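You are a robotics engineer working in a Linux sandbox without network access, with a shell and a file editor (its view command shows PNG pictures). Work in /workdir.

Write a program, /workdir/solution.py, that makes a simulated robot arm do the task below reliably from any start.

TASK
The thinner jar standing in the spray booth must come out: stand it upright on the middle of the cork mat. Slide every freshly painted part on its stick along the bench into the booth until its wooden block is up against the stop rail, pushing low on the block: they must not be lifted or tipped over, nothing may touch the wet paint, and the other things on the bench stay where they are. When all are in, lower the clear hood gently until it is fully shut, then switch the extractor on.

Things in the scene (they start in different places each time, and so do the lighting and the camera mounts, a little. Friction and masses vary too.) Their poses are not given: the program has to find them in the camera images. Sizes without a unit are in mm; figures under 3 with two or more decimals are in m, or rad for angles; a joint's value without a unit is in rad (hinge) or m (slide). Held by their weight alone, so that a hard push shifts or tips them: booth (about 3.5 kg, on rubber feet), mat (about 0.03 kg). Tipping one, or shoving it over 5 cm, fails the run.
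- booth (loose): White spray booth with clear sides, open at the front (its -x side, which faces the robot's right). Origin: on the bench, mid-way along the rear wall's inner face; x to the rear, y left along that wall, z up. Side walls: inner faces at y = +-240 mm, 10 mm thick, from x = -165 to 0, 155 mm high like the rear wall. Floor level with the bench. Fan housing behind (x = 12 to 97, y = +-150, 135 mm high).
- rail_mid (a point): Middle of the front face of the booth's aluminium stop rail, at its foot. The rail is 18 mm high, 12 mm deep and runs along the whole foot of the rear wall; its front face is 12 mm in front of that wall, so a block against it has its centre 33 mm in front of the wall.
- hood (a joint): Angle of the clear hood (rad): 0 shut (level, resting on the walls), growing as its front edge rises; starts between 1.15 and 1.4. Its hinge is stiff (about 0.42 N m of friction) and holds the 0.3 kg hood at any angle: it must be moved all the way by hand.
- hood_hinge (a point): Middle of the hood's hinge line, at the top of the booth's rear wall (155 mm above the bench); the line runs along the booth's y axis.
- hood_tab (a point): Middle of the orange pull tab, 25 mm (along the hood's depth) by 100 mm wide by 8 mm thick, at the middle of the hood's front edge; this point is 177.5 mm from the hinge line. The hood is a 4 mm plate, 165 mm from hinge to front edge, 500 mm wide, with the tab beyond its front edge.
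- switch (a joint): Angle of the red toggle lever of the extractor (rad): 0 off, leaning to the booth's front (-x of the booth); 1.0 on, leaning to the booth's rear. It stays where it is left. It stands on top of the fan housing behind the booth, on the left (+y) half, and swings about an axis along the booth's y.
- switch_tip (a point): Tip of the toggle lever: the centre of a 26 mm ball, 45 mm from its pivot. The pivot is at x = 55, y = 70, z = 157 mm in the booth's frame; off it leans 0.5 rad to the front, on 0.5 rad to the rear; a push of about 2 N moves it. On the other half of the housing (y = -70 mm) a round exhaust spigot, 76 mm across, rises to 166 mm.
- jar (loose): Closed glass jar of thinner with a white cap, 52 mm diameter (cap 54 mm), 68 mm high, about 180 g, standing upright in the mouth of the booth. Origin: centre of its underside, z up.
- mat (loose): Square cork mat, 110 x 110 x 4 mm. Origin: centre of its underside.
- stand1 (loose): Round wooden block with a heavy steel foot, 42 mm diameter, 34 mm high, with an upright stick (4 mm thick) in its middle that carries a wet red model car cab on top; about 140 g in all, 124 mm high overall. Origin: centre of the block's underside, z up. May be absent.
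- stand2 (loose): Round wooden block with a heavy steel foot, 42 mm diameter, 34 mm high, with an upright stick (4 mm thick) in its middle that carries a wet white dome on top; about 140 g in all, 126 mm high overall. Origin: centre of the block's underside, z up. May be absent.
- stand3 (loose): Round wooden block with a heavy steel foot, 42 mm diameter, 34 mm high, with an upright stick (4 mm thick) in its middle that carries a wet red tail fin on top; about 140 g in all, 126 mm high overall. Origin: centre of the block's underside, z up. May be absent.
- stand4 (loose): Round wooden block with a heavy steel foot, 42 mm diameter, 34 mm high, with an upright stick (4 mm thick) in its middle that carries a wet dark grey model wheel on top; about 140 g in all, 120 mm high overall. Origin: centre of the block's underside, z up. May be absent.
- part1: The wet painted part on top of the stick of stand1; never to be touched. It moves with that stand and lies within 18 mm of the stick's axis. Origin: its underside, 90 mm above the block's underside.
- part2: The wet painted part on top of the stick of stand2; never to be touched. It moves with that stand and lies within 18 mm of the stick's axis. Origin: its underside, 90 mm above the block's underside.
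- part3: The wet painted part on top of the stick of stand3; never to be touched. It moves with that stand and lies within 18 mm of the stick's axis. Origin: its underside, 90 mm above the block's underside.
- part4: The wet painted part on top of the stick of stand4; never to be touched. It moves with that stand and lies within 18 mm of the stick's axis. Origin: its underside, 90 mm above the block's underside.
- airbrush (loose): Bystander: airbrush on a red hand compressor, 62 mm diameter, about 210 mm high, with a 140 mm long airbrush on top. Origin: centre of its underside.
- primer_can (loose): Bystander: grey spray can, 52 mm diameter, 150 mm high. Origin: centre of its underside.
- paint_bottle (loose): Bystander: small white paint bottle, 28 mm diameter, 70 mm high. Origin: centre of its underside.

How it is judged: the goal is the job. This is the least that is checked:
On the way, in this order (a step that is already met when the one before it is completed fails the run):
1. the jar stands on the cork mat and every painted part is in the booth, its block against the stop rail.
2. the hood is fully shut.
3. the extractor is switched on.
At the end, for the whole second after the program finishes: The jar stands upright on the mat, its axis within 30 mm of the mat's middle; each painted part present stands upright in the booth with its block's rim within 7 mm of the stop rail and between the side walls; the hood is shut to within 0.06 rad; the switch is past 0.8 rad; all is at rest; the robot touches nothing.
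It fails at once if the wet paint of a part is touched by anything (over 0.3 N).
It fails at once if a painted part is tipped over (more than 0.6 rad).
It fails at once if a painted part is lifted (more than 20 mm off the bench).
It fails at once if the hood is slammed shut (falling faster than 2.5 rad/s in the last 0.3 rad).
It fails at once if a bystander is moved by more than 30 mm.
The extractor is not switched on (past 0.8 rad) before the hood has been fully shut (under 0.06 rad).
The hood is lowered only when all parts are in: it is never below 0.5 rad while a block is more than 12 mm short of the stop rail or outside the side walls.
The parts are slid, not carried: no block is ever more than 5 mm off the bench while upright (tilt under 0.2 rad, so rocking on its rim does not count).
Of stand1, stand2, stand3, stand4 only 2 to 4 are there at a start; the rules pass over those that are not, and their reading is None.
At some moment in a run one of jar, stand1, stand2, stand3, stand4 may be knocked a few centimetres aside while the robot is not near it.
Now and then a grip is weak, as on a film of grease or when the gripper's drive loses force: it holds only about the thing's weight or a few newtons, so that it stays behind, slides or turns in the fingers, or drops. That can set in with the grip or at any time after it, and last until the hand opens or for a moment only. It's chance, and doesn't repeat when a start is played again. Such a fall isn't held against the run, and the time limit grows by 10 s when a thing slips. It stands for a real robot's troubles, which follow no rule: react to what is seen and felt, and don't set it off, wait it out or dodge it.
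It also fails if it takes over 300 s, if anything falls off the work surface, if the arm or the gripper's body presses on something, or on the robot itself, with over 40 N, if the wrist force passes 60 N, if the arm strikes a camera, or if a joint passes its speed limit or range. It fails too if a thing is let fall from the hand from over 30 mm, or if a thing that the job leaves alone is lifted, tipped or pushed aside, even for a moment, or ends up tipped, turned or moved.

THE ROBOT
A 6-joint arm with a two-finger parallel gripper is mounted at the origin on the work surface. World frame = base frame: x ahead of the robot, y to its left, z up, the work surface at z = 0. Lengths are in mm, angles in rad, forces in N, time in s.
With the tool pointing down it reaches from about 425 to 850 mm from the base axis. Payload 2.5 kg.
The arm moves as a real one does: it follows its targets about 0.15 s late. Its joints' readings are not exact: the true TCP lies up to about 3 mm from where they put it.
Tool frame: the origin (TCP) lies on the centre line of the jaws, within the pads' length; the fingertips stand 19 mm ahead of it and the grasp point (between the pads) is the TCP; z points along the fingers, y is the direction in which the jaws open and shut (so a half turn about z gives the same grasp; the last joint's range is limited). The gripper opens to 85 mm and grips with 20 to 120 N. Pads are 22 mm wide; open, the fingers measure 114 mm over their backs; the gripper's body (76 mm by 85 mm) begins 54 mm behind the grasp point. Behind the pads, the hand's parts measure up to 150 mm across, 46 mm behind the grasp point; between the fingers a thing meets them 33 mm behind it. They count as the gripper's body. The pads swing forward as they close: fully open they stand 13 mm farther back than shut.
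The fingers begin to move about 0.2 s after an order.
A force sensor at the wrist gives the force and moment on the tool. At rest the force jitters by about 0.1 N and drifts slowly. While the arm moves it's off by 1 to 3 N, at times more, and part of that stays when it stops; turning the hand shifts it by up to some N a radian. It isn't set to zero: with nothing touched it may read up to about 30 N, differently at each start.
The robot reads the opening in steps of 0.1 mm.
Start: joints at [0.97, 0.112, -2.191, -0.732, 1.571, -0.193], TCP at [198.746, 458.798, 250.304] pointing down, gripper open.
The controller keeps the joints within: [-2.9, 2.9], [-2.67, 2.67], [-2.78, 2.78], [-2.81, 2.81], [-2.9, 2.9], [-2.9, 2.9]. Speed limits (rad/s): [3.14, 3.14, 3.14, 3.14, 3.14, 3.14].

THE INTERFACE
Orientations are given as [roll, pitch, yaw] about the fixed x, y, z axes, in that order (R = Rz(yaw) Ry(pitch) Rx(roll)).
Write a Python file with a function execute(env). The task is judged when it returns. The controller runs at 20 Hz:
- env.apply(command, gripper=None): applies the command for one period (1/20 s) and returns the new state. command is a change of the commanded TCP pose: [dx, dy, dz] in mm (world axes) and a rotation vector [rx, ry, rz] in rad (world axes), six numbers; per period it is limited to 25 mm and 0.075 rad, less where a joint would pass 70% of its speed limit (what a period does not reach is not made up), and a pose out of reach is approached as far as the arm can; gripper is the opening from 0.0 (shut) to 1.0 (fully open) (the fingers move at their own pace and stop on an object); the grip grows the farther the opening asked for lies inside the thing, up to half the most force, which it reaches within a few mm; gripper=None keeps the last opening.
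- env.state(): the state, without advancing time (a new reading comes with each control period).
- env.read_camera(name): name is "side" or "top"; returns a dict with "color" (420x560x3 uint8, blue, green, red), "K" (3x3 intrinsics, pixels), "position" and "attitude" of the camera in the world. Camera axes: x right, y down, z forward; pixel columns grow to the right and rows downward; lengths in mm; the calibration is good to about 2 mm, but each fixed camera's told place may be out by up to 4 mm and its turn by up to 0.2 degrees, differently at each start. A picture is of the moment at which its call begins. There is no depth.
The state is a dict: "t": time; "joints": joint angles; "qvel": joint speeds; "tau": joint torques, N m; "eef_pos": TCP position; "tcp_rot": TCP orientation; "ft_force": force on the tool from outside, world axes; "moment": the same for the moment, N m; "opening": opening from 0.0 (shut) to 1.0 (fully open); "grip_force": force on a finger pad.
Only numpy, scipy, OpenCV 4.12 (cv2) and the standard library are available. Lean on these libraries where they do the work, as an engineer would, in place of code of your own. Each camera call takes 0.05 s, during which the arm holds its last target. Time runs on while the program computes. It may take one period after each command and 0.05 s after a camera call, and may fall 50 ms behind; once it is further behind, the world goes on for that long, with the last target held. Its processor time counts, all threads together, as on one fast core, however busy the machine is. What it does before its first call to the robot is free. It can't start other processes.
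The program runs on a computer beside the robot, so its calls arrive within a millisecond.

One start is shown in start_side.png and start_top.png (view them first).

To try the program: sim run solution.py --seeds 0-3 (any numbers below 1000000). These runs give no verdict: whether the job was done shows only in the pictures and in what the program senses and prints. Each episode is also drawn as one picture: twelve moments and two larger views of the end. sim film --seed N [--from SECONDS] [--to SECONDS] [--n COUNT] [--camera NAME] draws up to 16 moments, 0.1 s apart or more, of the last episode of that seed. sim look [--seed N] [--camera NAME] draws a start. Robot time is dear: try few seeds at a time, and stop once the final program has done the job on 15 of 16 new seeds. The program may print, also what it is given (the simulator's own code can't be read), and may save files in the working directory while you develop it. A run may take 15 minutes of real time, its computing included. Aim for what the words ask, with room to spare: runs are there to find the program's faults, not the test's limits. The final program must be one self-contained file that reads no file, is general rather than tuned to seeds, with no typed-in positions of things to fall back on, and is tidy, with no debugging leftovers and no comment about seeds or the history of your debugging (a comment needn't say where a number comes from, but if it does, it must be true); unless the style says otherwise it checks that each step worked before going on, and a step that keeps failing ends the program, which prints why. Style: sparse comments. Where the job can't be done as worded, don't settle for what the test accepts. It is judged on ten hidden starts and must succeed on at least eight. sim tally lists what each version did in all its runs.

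View /workdir/start_side.png

View /workdir/start_top.png

```bash
cd /workdir; ls -la; sim --help; sim run --help; sim look --help; sim film --help; nproc; python3 -V
```

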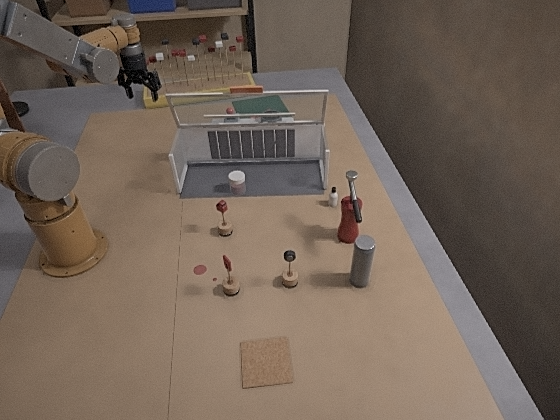

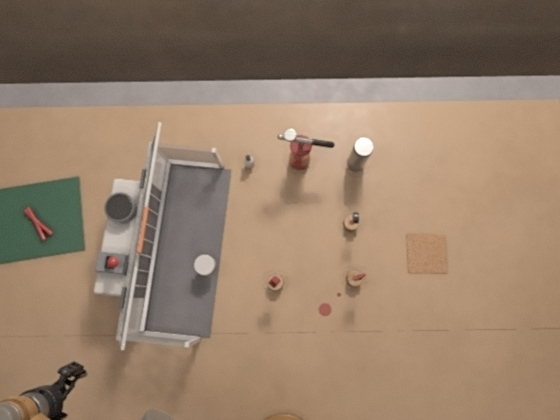

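```text
total 612
drwxr-xr-x  3 agent agent   4096 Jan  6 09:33 .
drwxr-xr-x 23 root  root    4096 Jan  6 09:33 ..
drwxr-xr-x  2 agent agent   4096 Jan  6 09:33 pics
-rw-r--r--  1 agent agent 352141 Jan  1  1970 start_side.png
-rw-r--r--  1 agent agent 261872 Jan  1  1970 start_top.png
usage: sim [-h] {run,look,film,tally} ...

positional arguments:
  {run,look,film,tally}

options:
  -h, --help            show this help message and exit
usage: sim run [-h] [--seeds SEEDS] [--film] program

positional arguments:
  program

options:
  -h, --help     show this help message and exit
  --seeds SEEDS
  --film
usage: sim look [-h] [--seed SEED] [--camera CAMERA]

options:
  -h, --help       show this help message and exit
  --seed SEED
  --camera CAMERA
usage: sim film [-h] [--seed SEED] [--from START] [--to STOP] [--n N]
                [--camera CAMERA]

options:
  -h, --help       show this help message and exit
  --seed SEED
  --from START
  --to STOP
  --n N
  --camera CAMERA
4
Python 3.13.15
```

```bash
cd /workdir; for s in 0 1 2; do sim look --seed $s; done; ls -la pics; sim tally; python3 -c "import cv2,scipy,numpy;print(cv2.__version__,scipy.__version__,numpy.__version__)"; pip list 2>/dev/null
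```

```text
picture: /workdir/pics/look_1.png
picture: /workdir/pics/look_2.png
picture: /workdir/pics/look_3.png
total 1060
drwxr-xr-x 2 agent agent   4096 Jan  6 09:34 .
drwxr-xr-x 3 agent agent   4096 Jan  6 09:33 ..
-rw-r--r-- 1 agent agent 359313 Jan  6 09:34 look_1.png
-rw-r--r-- 1 agent agent 357818 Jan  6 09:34 look_2.png
-rw-r--r-- 1 agent agent 355987 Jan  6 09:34 look_3.png
no runs yet
4.12.0 1.16.1 2.3.5
```

View /workdir/pics/look_1.png

```bash
cd /workdir; for s in $(seq 0 23); do for c in top side; do p=$(sim look --seed $s --camera $c | awk '{print $2}'); mkdir -p looks; cp $p looks/${c}_$s.png; done; done; python3 -c "
import cv2,numpy as np
for c in ['top','side']:
  ims=[cv2.imread(f'looks/{c}_{s}.png') for s in range(12)]
  print(ims[0].shape)
  cv2.imwrite(f'm_{c}.png',np.vstack([np.hstack(ims[i*3:i*3+3]) for i in range(4)]))
"
```

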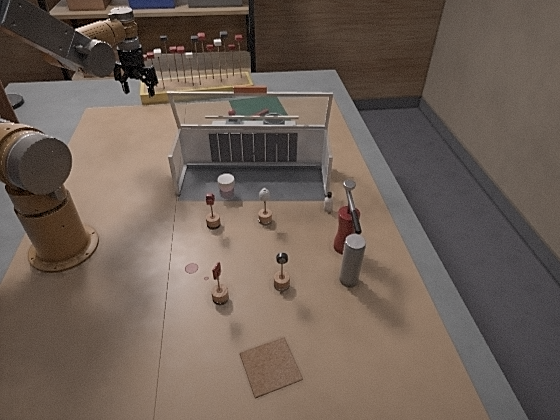

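```text
(420, 560, 3)
(420, 560, 3)
```

View /workdir/m_top.png

View /workdir/m_side.png

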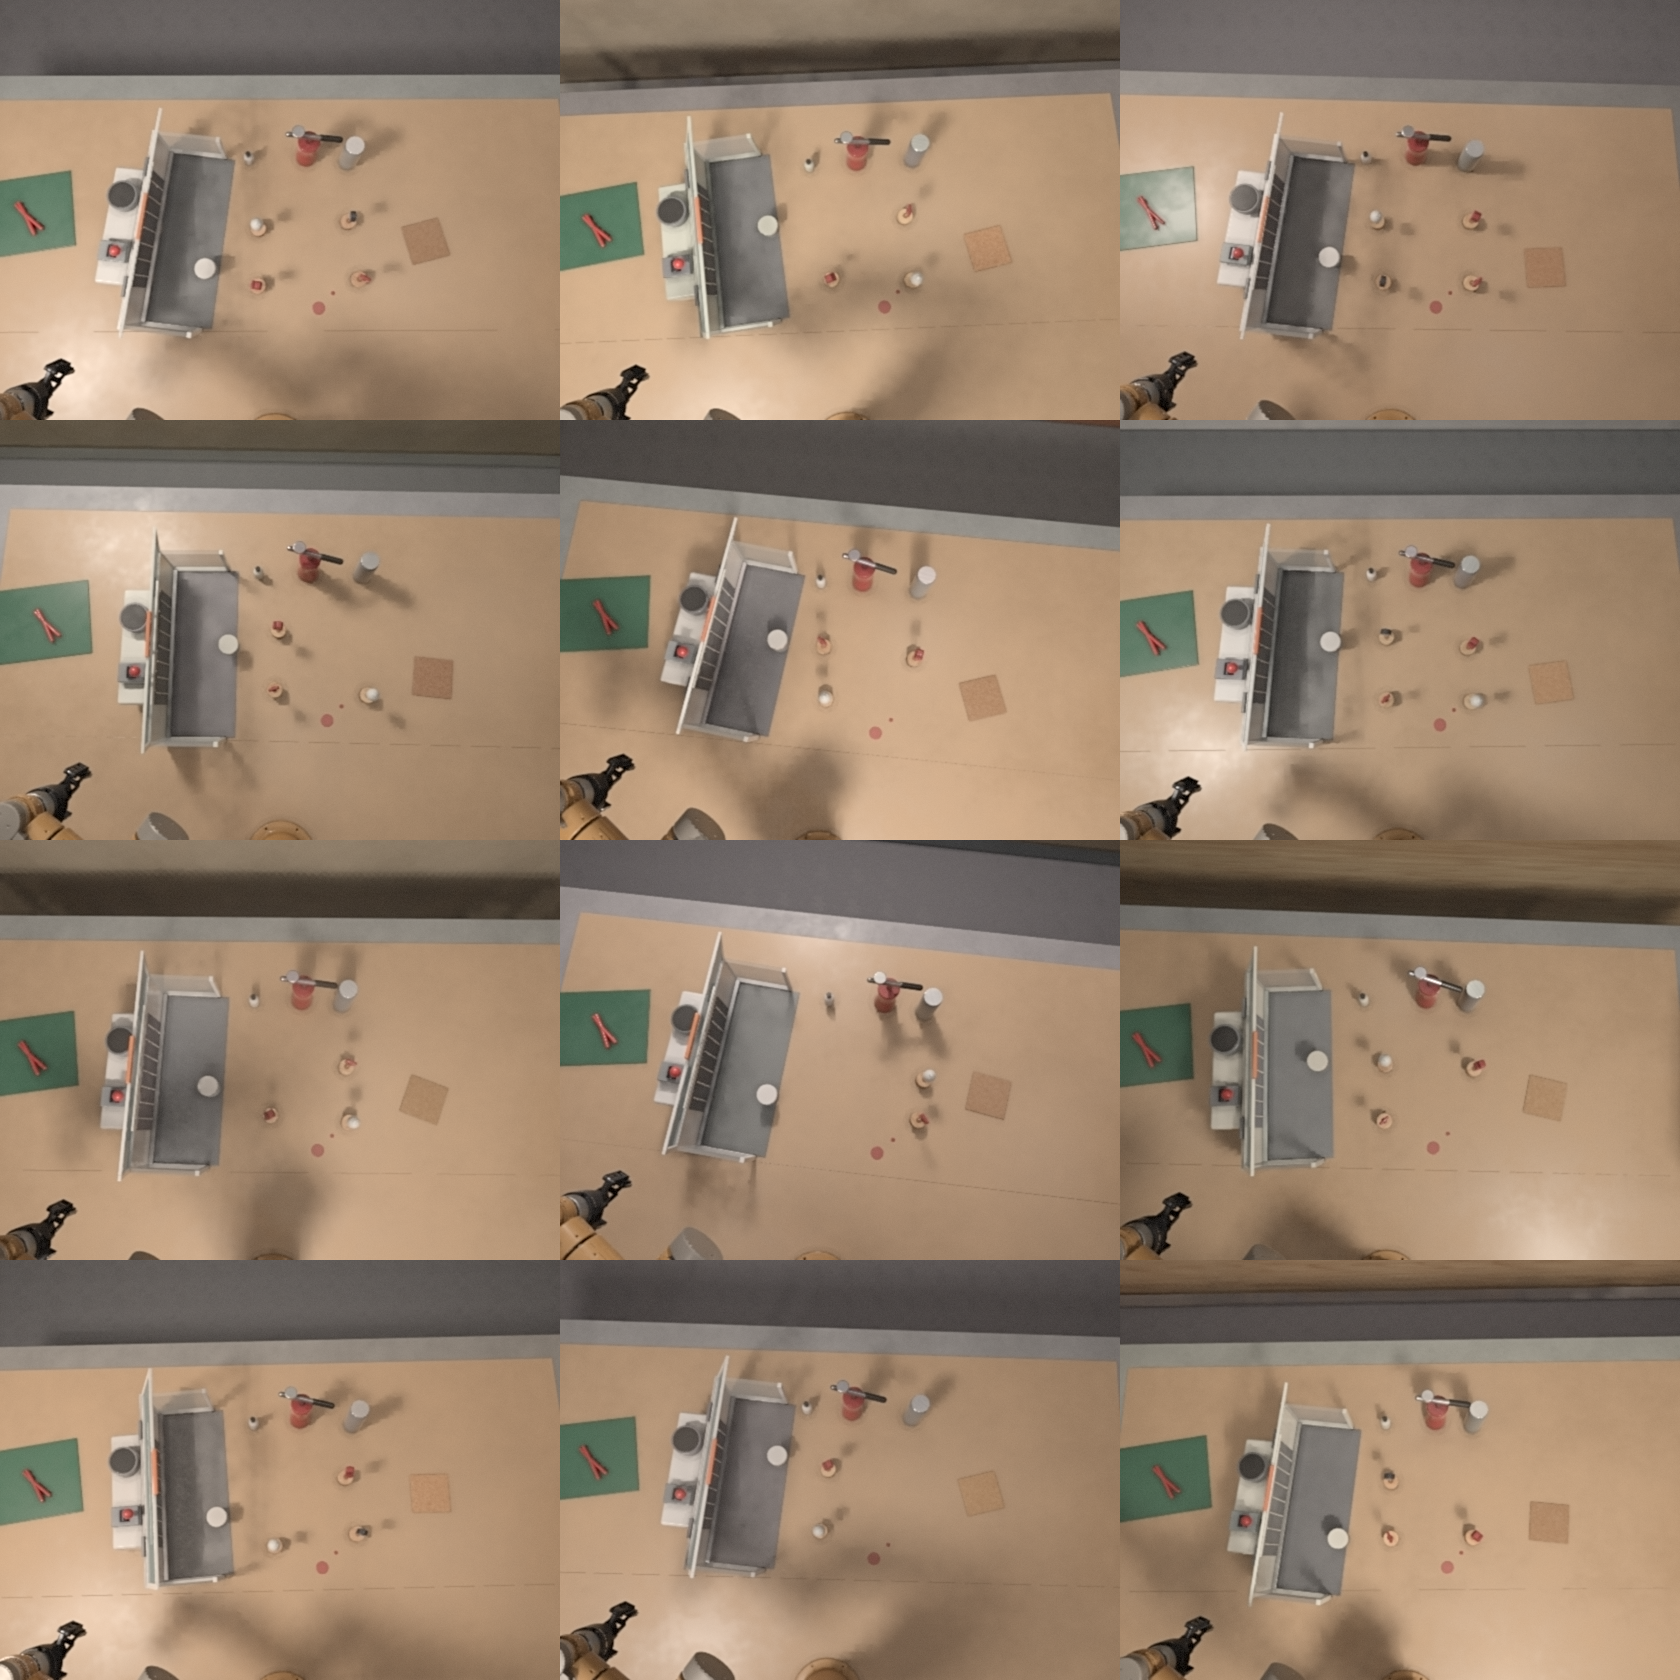

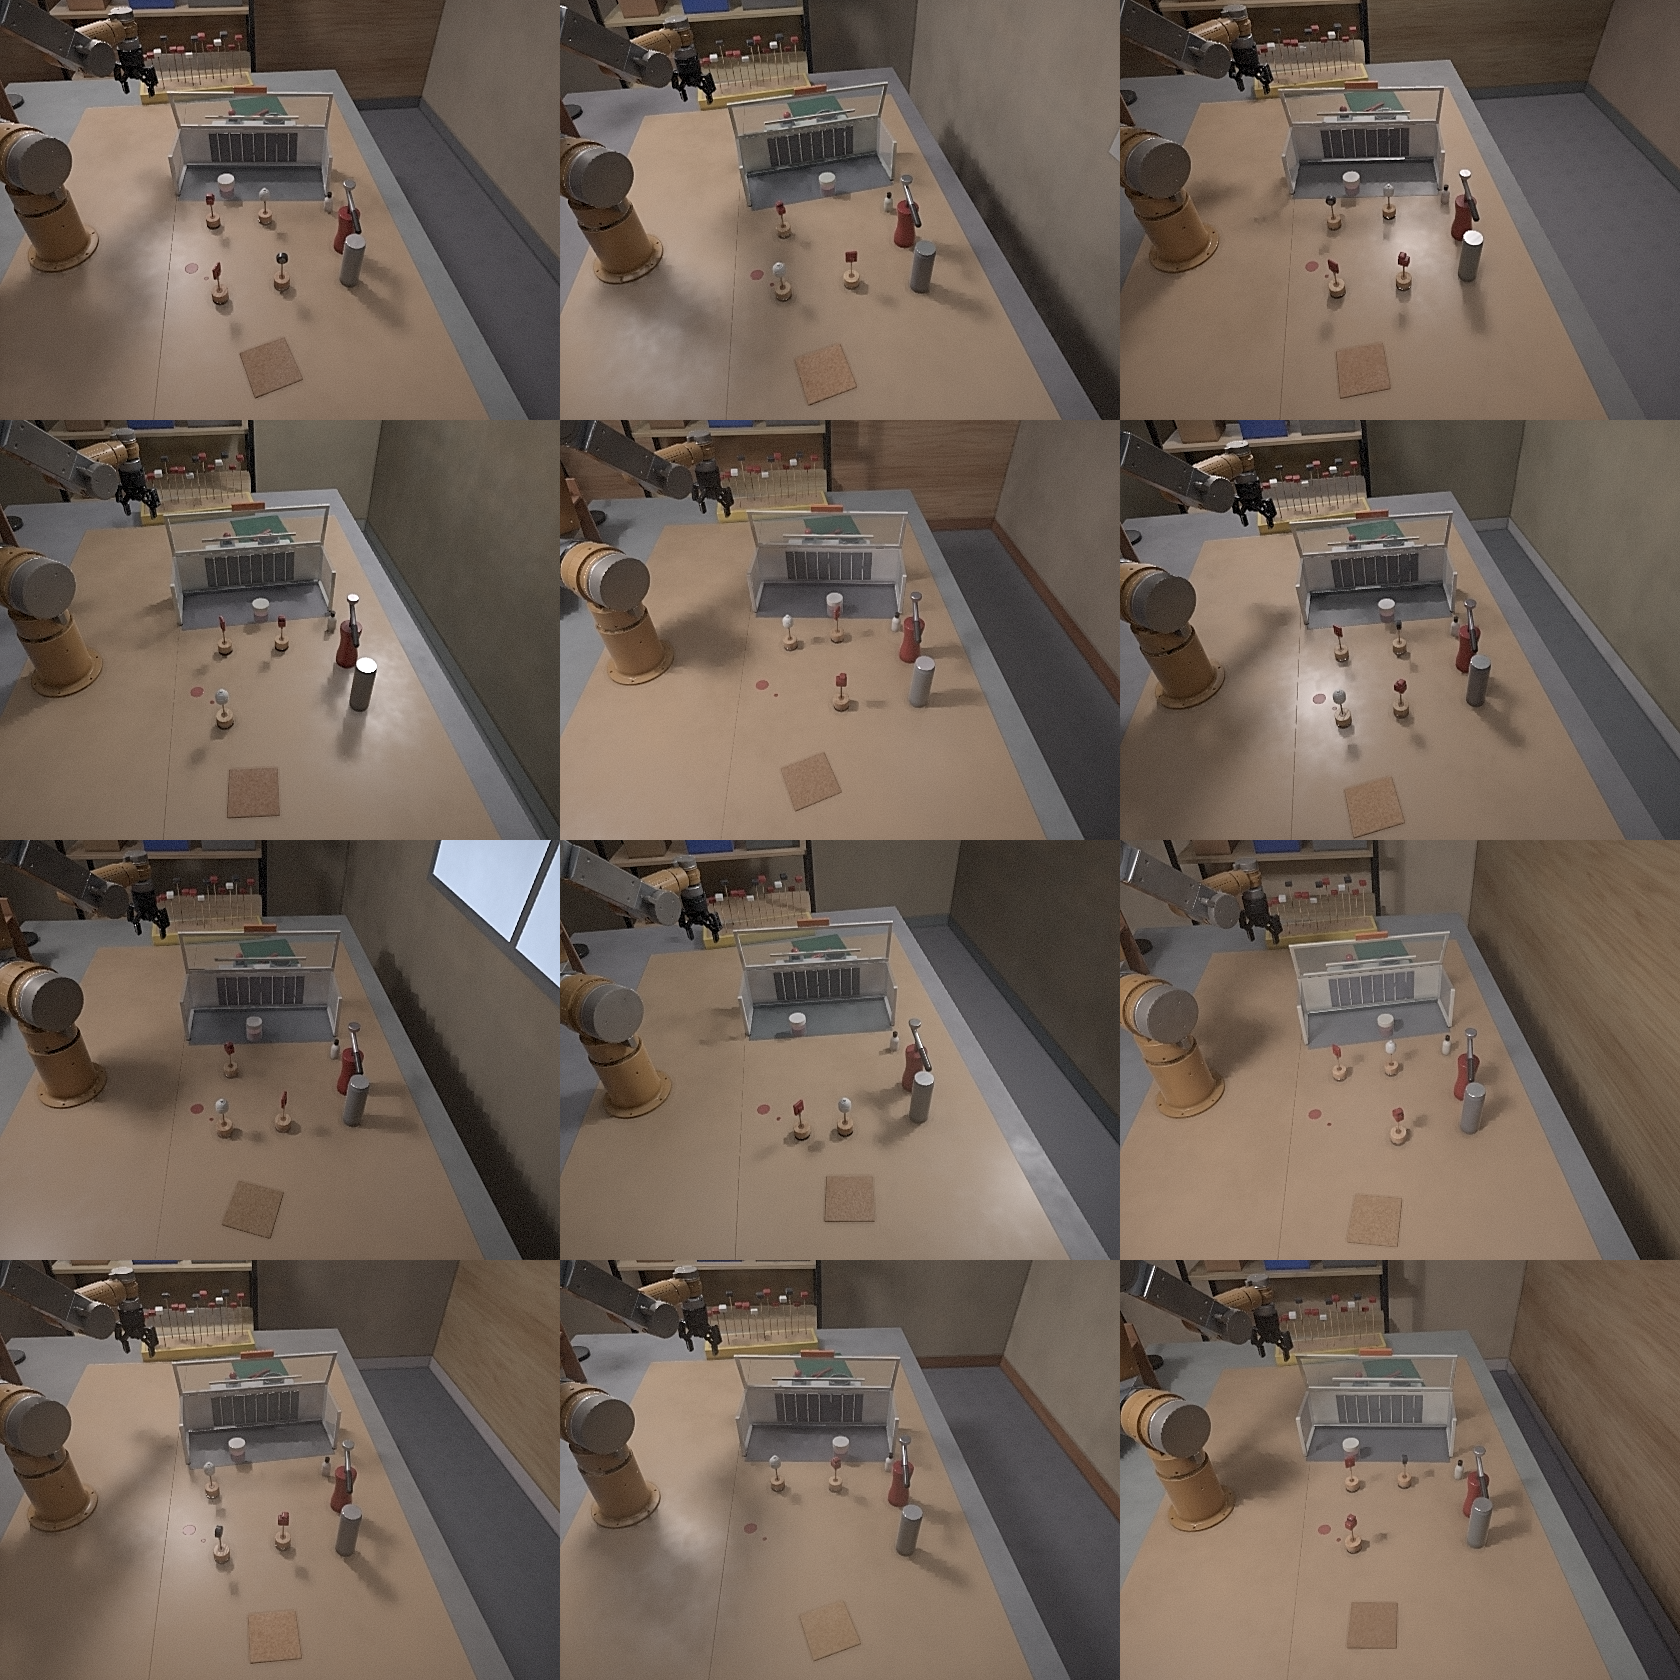

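```bash
cd /workdir; mkdir -p data; cat > cap.py <<'E'
import pickle, os, numpy as np
def execute(env):
    d={c:[env.read_camera(c) for _ in range(4)] for c in ('top','side')}
    d['state']=env.state()
    import hashlib
    p=d['top'][0]['position']
    n='data/cap_%s.pkl'%hashlib.md5(np.array(p).tobytes()).hexdigest()[:6]
    pickle.dump(d,open(n,'wb'))
    print(n)
    for c in ('top','side'): print(c,{k:np.round(v,3).tolist() for k,v in d[c][0].items() if k!='color'})
    print(d['state'])
E
time sim run cap.py --seeds 0-3; ls data; sim tally
```

```text
seed 0: ran (1.7 s)
  peaks (forces smoothed over 0.04 s; joint_speed as a share of its limit): {'wrist_N': 0.27, 'joint_speed': 0.0}
  printed:
    data/cap_b44d22.pkl
    top {'K': [[448.027, 0.0, 283.701], [0.0, 448.027, 207.522], [0.0, 0.0, 1.0]], 'position': [399.08, -21.781, 1254.634], 'attitude': [-2.949, -0.002, -1.577]}
    side {'K': [[414.022, 0.0, 282.347], [0.0, 414.022, 200.262], [0.0, 0.0, 1.0]], 'position': [502.911, -883.723, 870.066], 'attitude': [-2.274, -0.008, -0.129]}
    {'t': 0.4, 'joints': array([ 0.96950565,  0.11645754, -2.198174  , -0.72722165,  1.57081968,
           -0.19249413]), 'qvel': array([ 0.00043235,  0.00101483, -0.00146271,  0.00183845,  0.00041782,
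           -0.00076839]), 'tau': array([-6.43446401e-05, -2.57061146e+01,  1.97590189e+01, -5.73462907e+00,
           -5.84934592e-03, -8.18335206e-04]), 'eef_pos': array([196.30771994, 455.25588238, 243.65625986]), 'tcp_rot': array([-3.13839115,  0.01630222,  1.16202569]), 'ft_force': array([ 2.95015625,  6.02541639, -9.9967093 ]), 'moment': array([ 0.14453033, -0.17989832, -0.05692336]), 'grip_force': 0.0, 'opening': 1.000046838407494}
seed 1: ran (1.7 s)
  peaks (forces smoothed over 0.04 s; joint_speed as a share of its limit): {'wrist_N': 0.27, 'joint_speed': 0.0}
  printed:
    data/cap_026aea.pkl
    top {'K': [[448.027, 0.0, 283.701], [0.0, 448.027, 207.522], [0.0, 0.0, 1.0]], 'position': [384.047, -11.964, 1277.281], 'attitude': [-2.942, 0.008, -1.613]}
    side {'K': [[414.022, 0.0, 282.347], [0.0, 414.022, 200.262], [0.0, 0.0, 1.0]], 'position': [502.422, -869.186, 884.244], 'attitude': [-2.286, 0.021, -0.151]}
    {'t': 0.4, 'joints': array([ 0.96949663,  0.11646574, -2.19818586, -0.72723225,  1.57080467,
           -0.19250567]), 'qvel': array([-9.27445663e-04,  1.74416134e-03, -1.45332653e-03,  1.07737264e-03,
           -4.51439558e-05, -3.34164386e-04]), 'tau': array([ 1.42788535e-02, -2.56961444e+01,  1.97708903e+01, -5.73719278e+00,
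           -2.23501692e-03,  1.03047658e-02]), 'eef_pos': array([196.3126263 , 455.24959908, 243.64936135]), 'tcp_rot': array([-3.13840388,  0.01631433,  1.16202824]), 'ft_force': array([ 0.98030335, -5.69236579, -2.52152105]), 'moment': array([-0.0636288 ,  0.02880553, -0.07234819]), 'grip_force': 0.0, 'opening': 1.000046838407494}
seed 2: ran (1.7 s)
  peaks (forces smoothed over 0.04 s; joint_speed as a share of its limit): {'wrist_N': 0.27, 'joint_speed': 0.0}
  printed:
    data/cap_8c1694.pkl
    top {'K': [[448.027, 0.0, 283.701], [0.0, 448.027, 207.522], [0.0, 0.0, 1.0]], 'position': [393.723, 5.948, 1280.356], 'attitude': [-2.947, -0.028, -1.556]}
    side {'K': [[414.022, 0.0, 282.347], [0.0, 414.022, 200.262], [0.0, 0.0, 1.0]], 'position': [498.142, -866.487, 905.647], 'attitude': [-2.311, -0.01, -0.146]}
    {'t': 0.4, 'joints': array([ 0.96951095,  0.11648352, -2.19818219, -0.72723629,  1.57079997,
           -0.19249447]), 'qvel': array([-1.39329122e-03,  1.45113497e-03, -1.37886275e-03,  2.97452152e-03,
            2.54203767e-04, -2.61967636e-05]), 'tau': array([-7.00012184e-03, -2.57042801e+01,  1.97790354e+01, -5.74018453e+00,
           -6.60419585e-03, -6.76054009e-03]), 'eef_pos': array([196.30760057, 455.25281244, 243.64324501]), 'tcp_rot': array([-3.13840675,  0.01632516,  1.1620314 ]), 'ft_force': array([-0.24660562, -2.30586544, -8.82321433]), 'moment': array([ 0.08464779,  0.1117684 , -0.03323078]), 'grip_force': 0.0, 'opening': 1.000046838407494}
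seed 3: ran (1.7 s)
  peaks (forces smoothed over 0.04 s; joint_speed as a share of its limit): {'wrist_N': 0.27, 'joint_speed': 0.0}
  printed:
    data/cap_076b89.pkl
    top {'K': [[448.027, 0.0, 283.701], [0.0, 448.027, 207.522], [0.0, 0.0, 1.0]], 'position': [406.986, -10.975, 1281.689], 'attitude': [-2.976, 0.008, -1.548]}
    side {'K': [[414.022, 0.0, 282.347], [0.0, 414.022, 200.262], [0.0, 0.0, 1.0]], 'position': [482.502, -861.786, 869.818], 'attitude': [-2.282, -0.008, -0.14]}
    {'t': 0.4, 'joints': array([ 0.96951167,  0.11644917, -2.19816816, -0.72724134,  1.57080651,
           -0.19248737]), 'qvel': array([ 0.00036261,  0.00055141, -0.00238916,  0.00208261, -0.00024652,
            0.00082108]), 'tau': array([ 9.34709197e-04, -2.56823332e+01,  1.97780001e+01, -5.73814118e+00,
            3.85269023e-03,  3.92532043e-03]), 'eef_pos': array([196.311454  , 455.26151711, 243.6673323 ]), 'tcp_rot': array([-3.13841068,  0.01627148,  1.16202484]), 'ft_force': array([ 2.72605499, -0.03583321,  0.20335656]), 'moment': array([ 0.00294319, -0.03629998, -0.01724623]), 'grip_force': 0.0, 'opening': 1.000046838407494}
4 run
cap_026aea.pkl
cap_076b89.pkl
cap_8c1694.pkl
cap_b44d22.pkl
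version 1, cap.py: 4 runs, on seeds 0-3; peak wrist force 0 N, highest fall 0 mm, largest shift of a thing to be left alone 0 mm
The program as it stands hasn't run.

real	0m3.189s
user	0m0.020s
sys	0m0.004s
```

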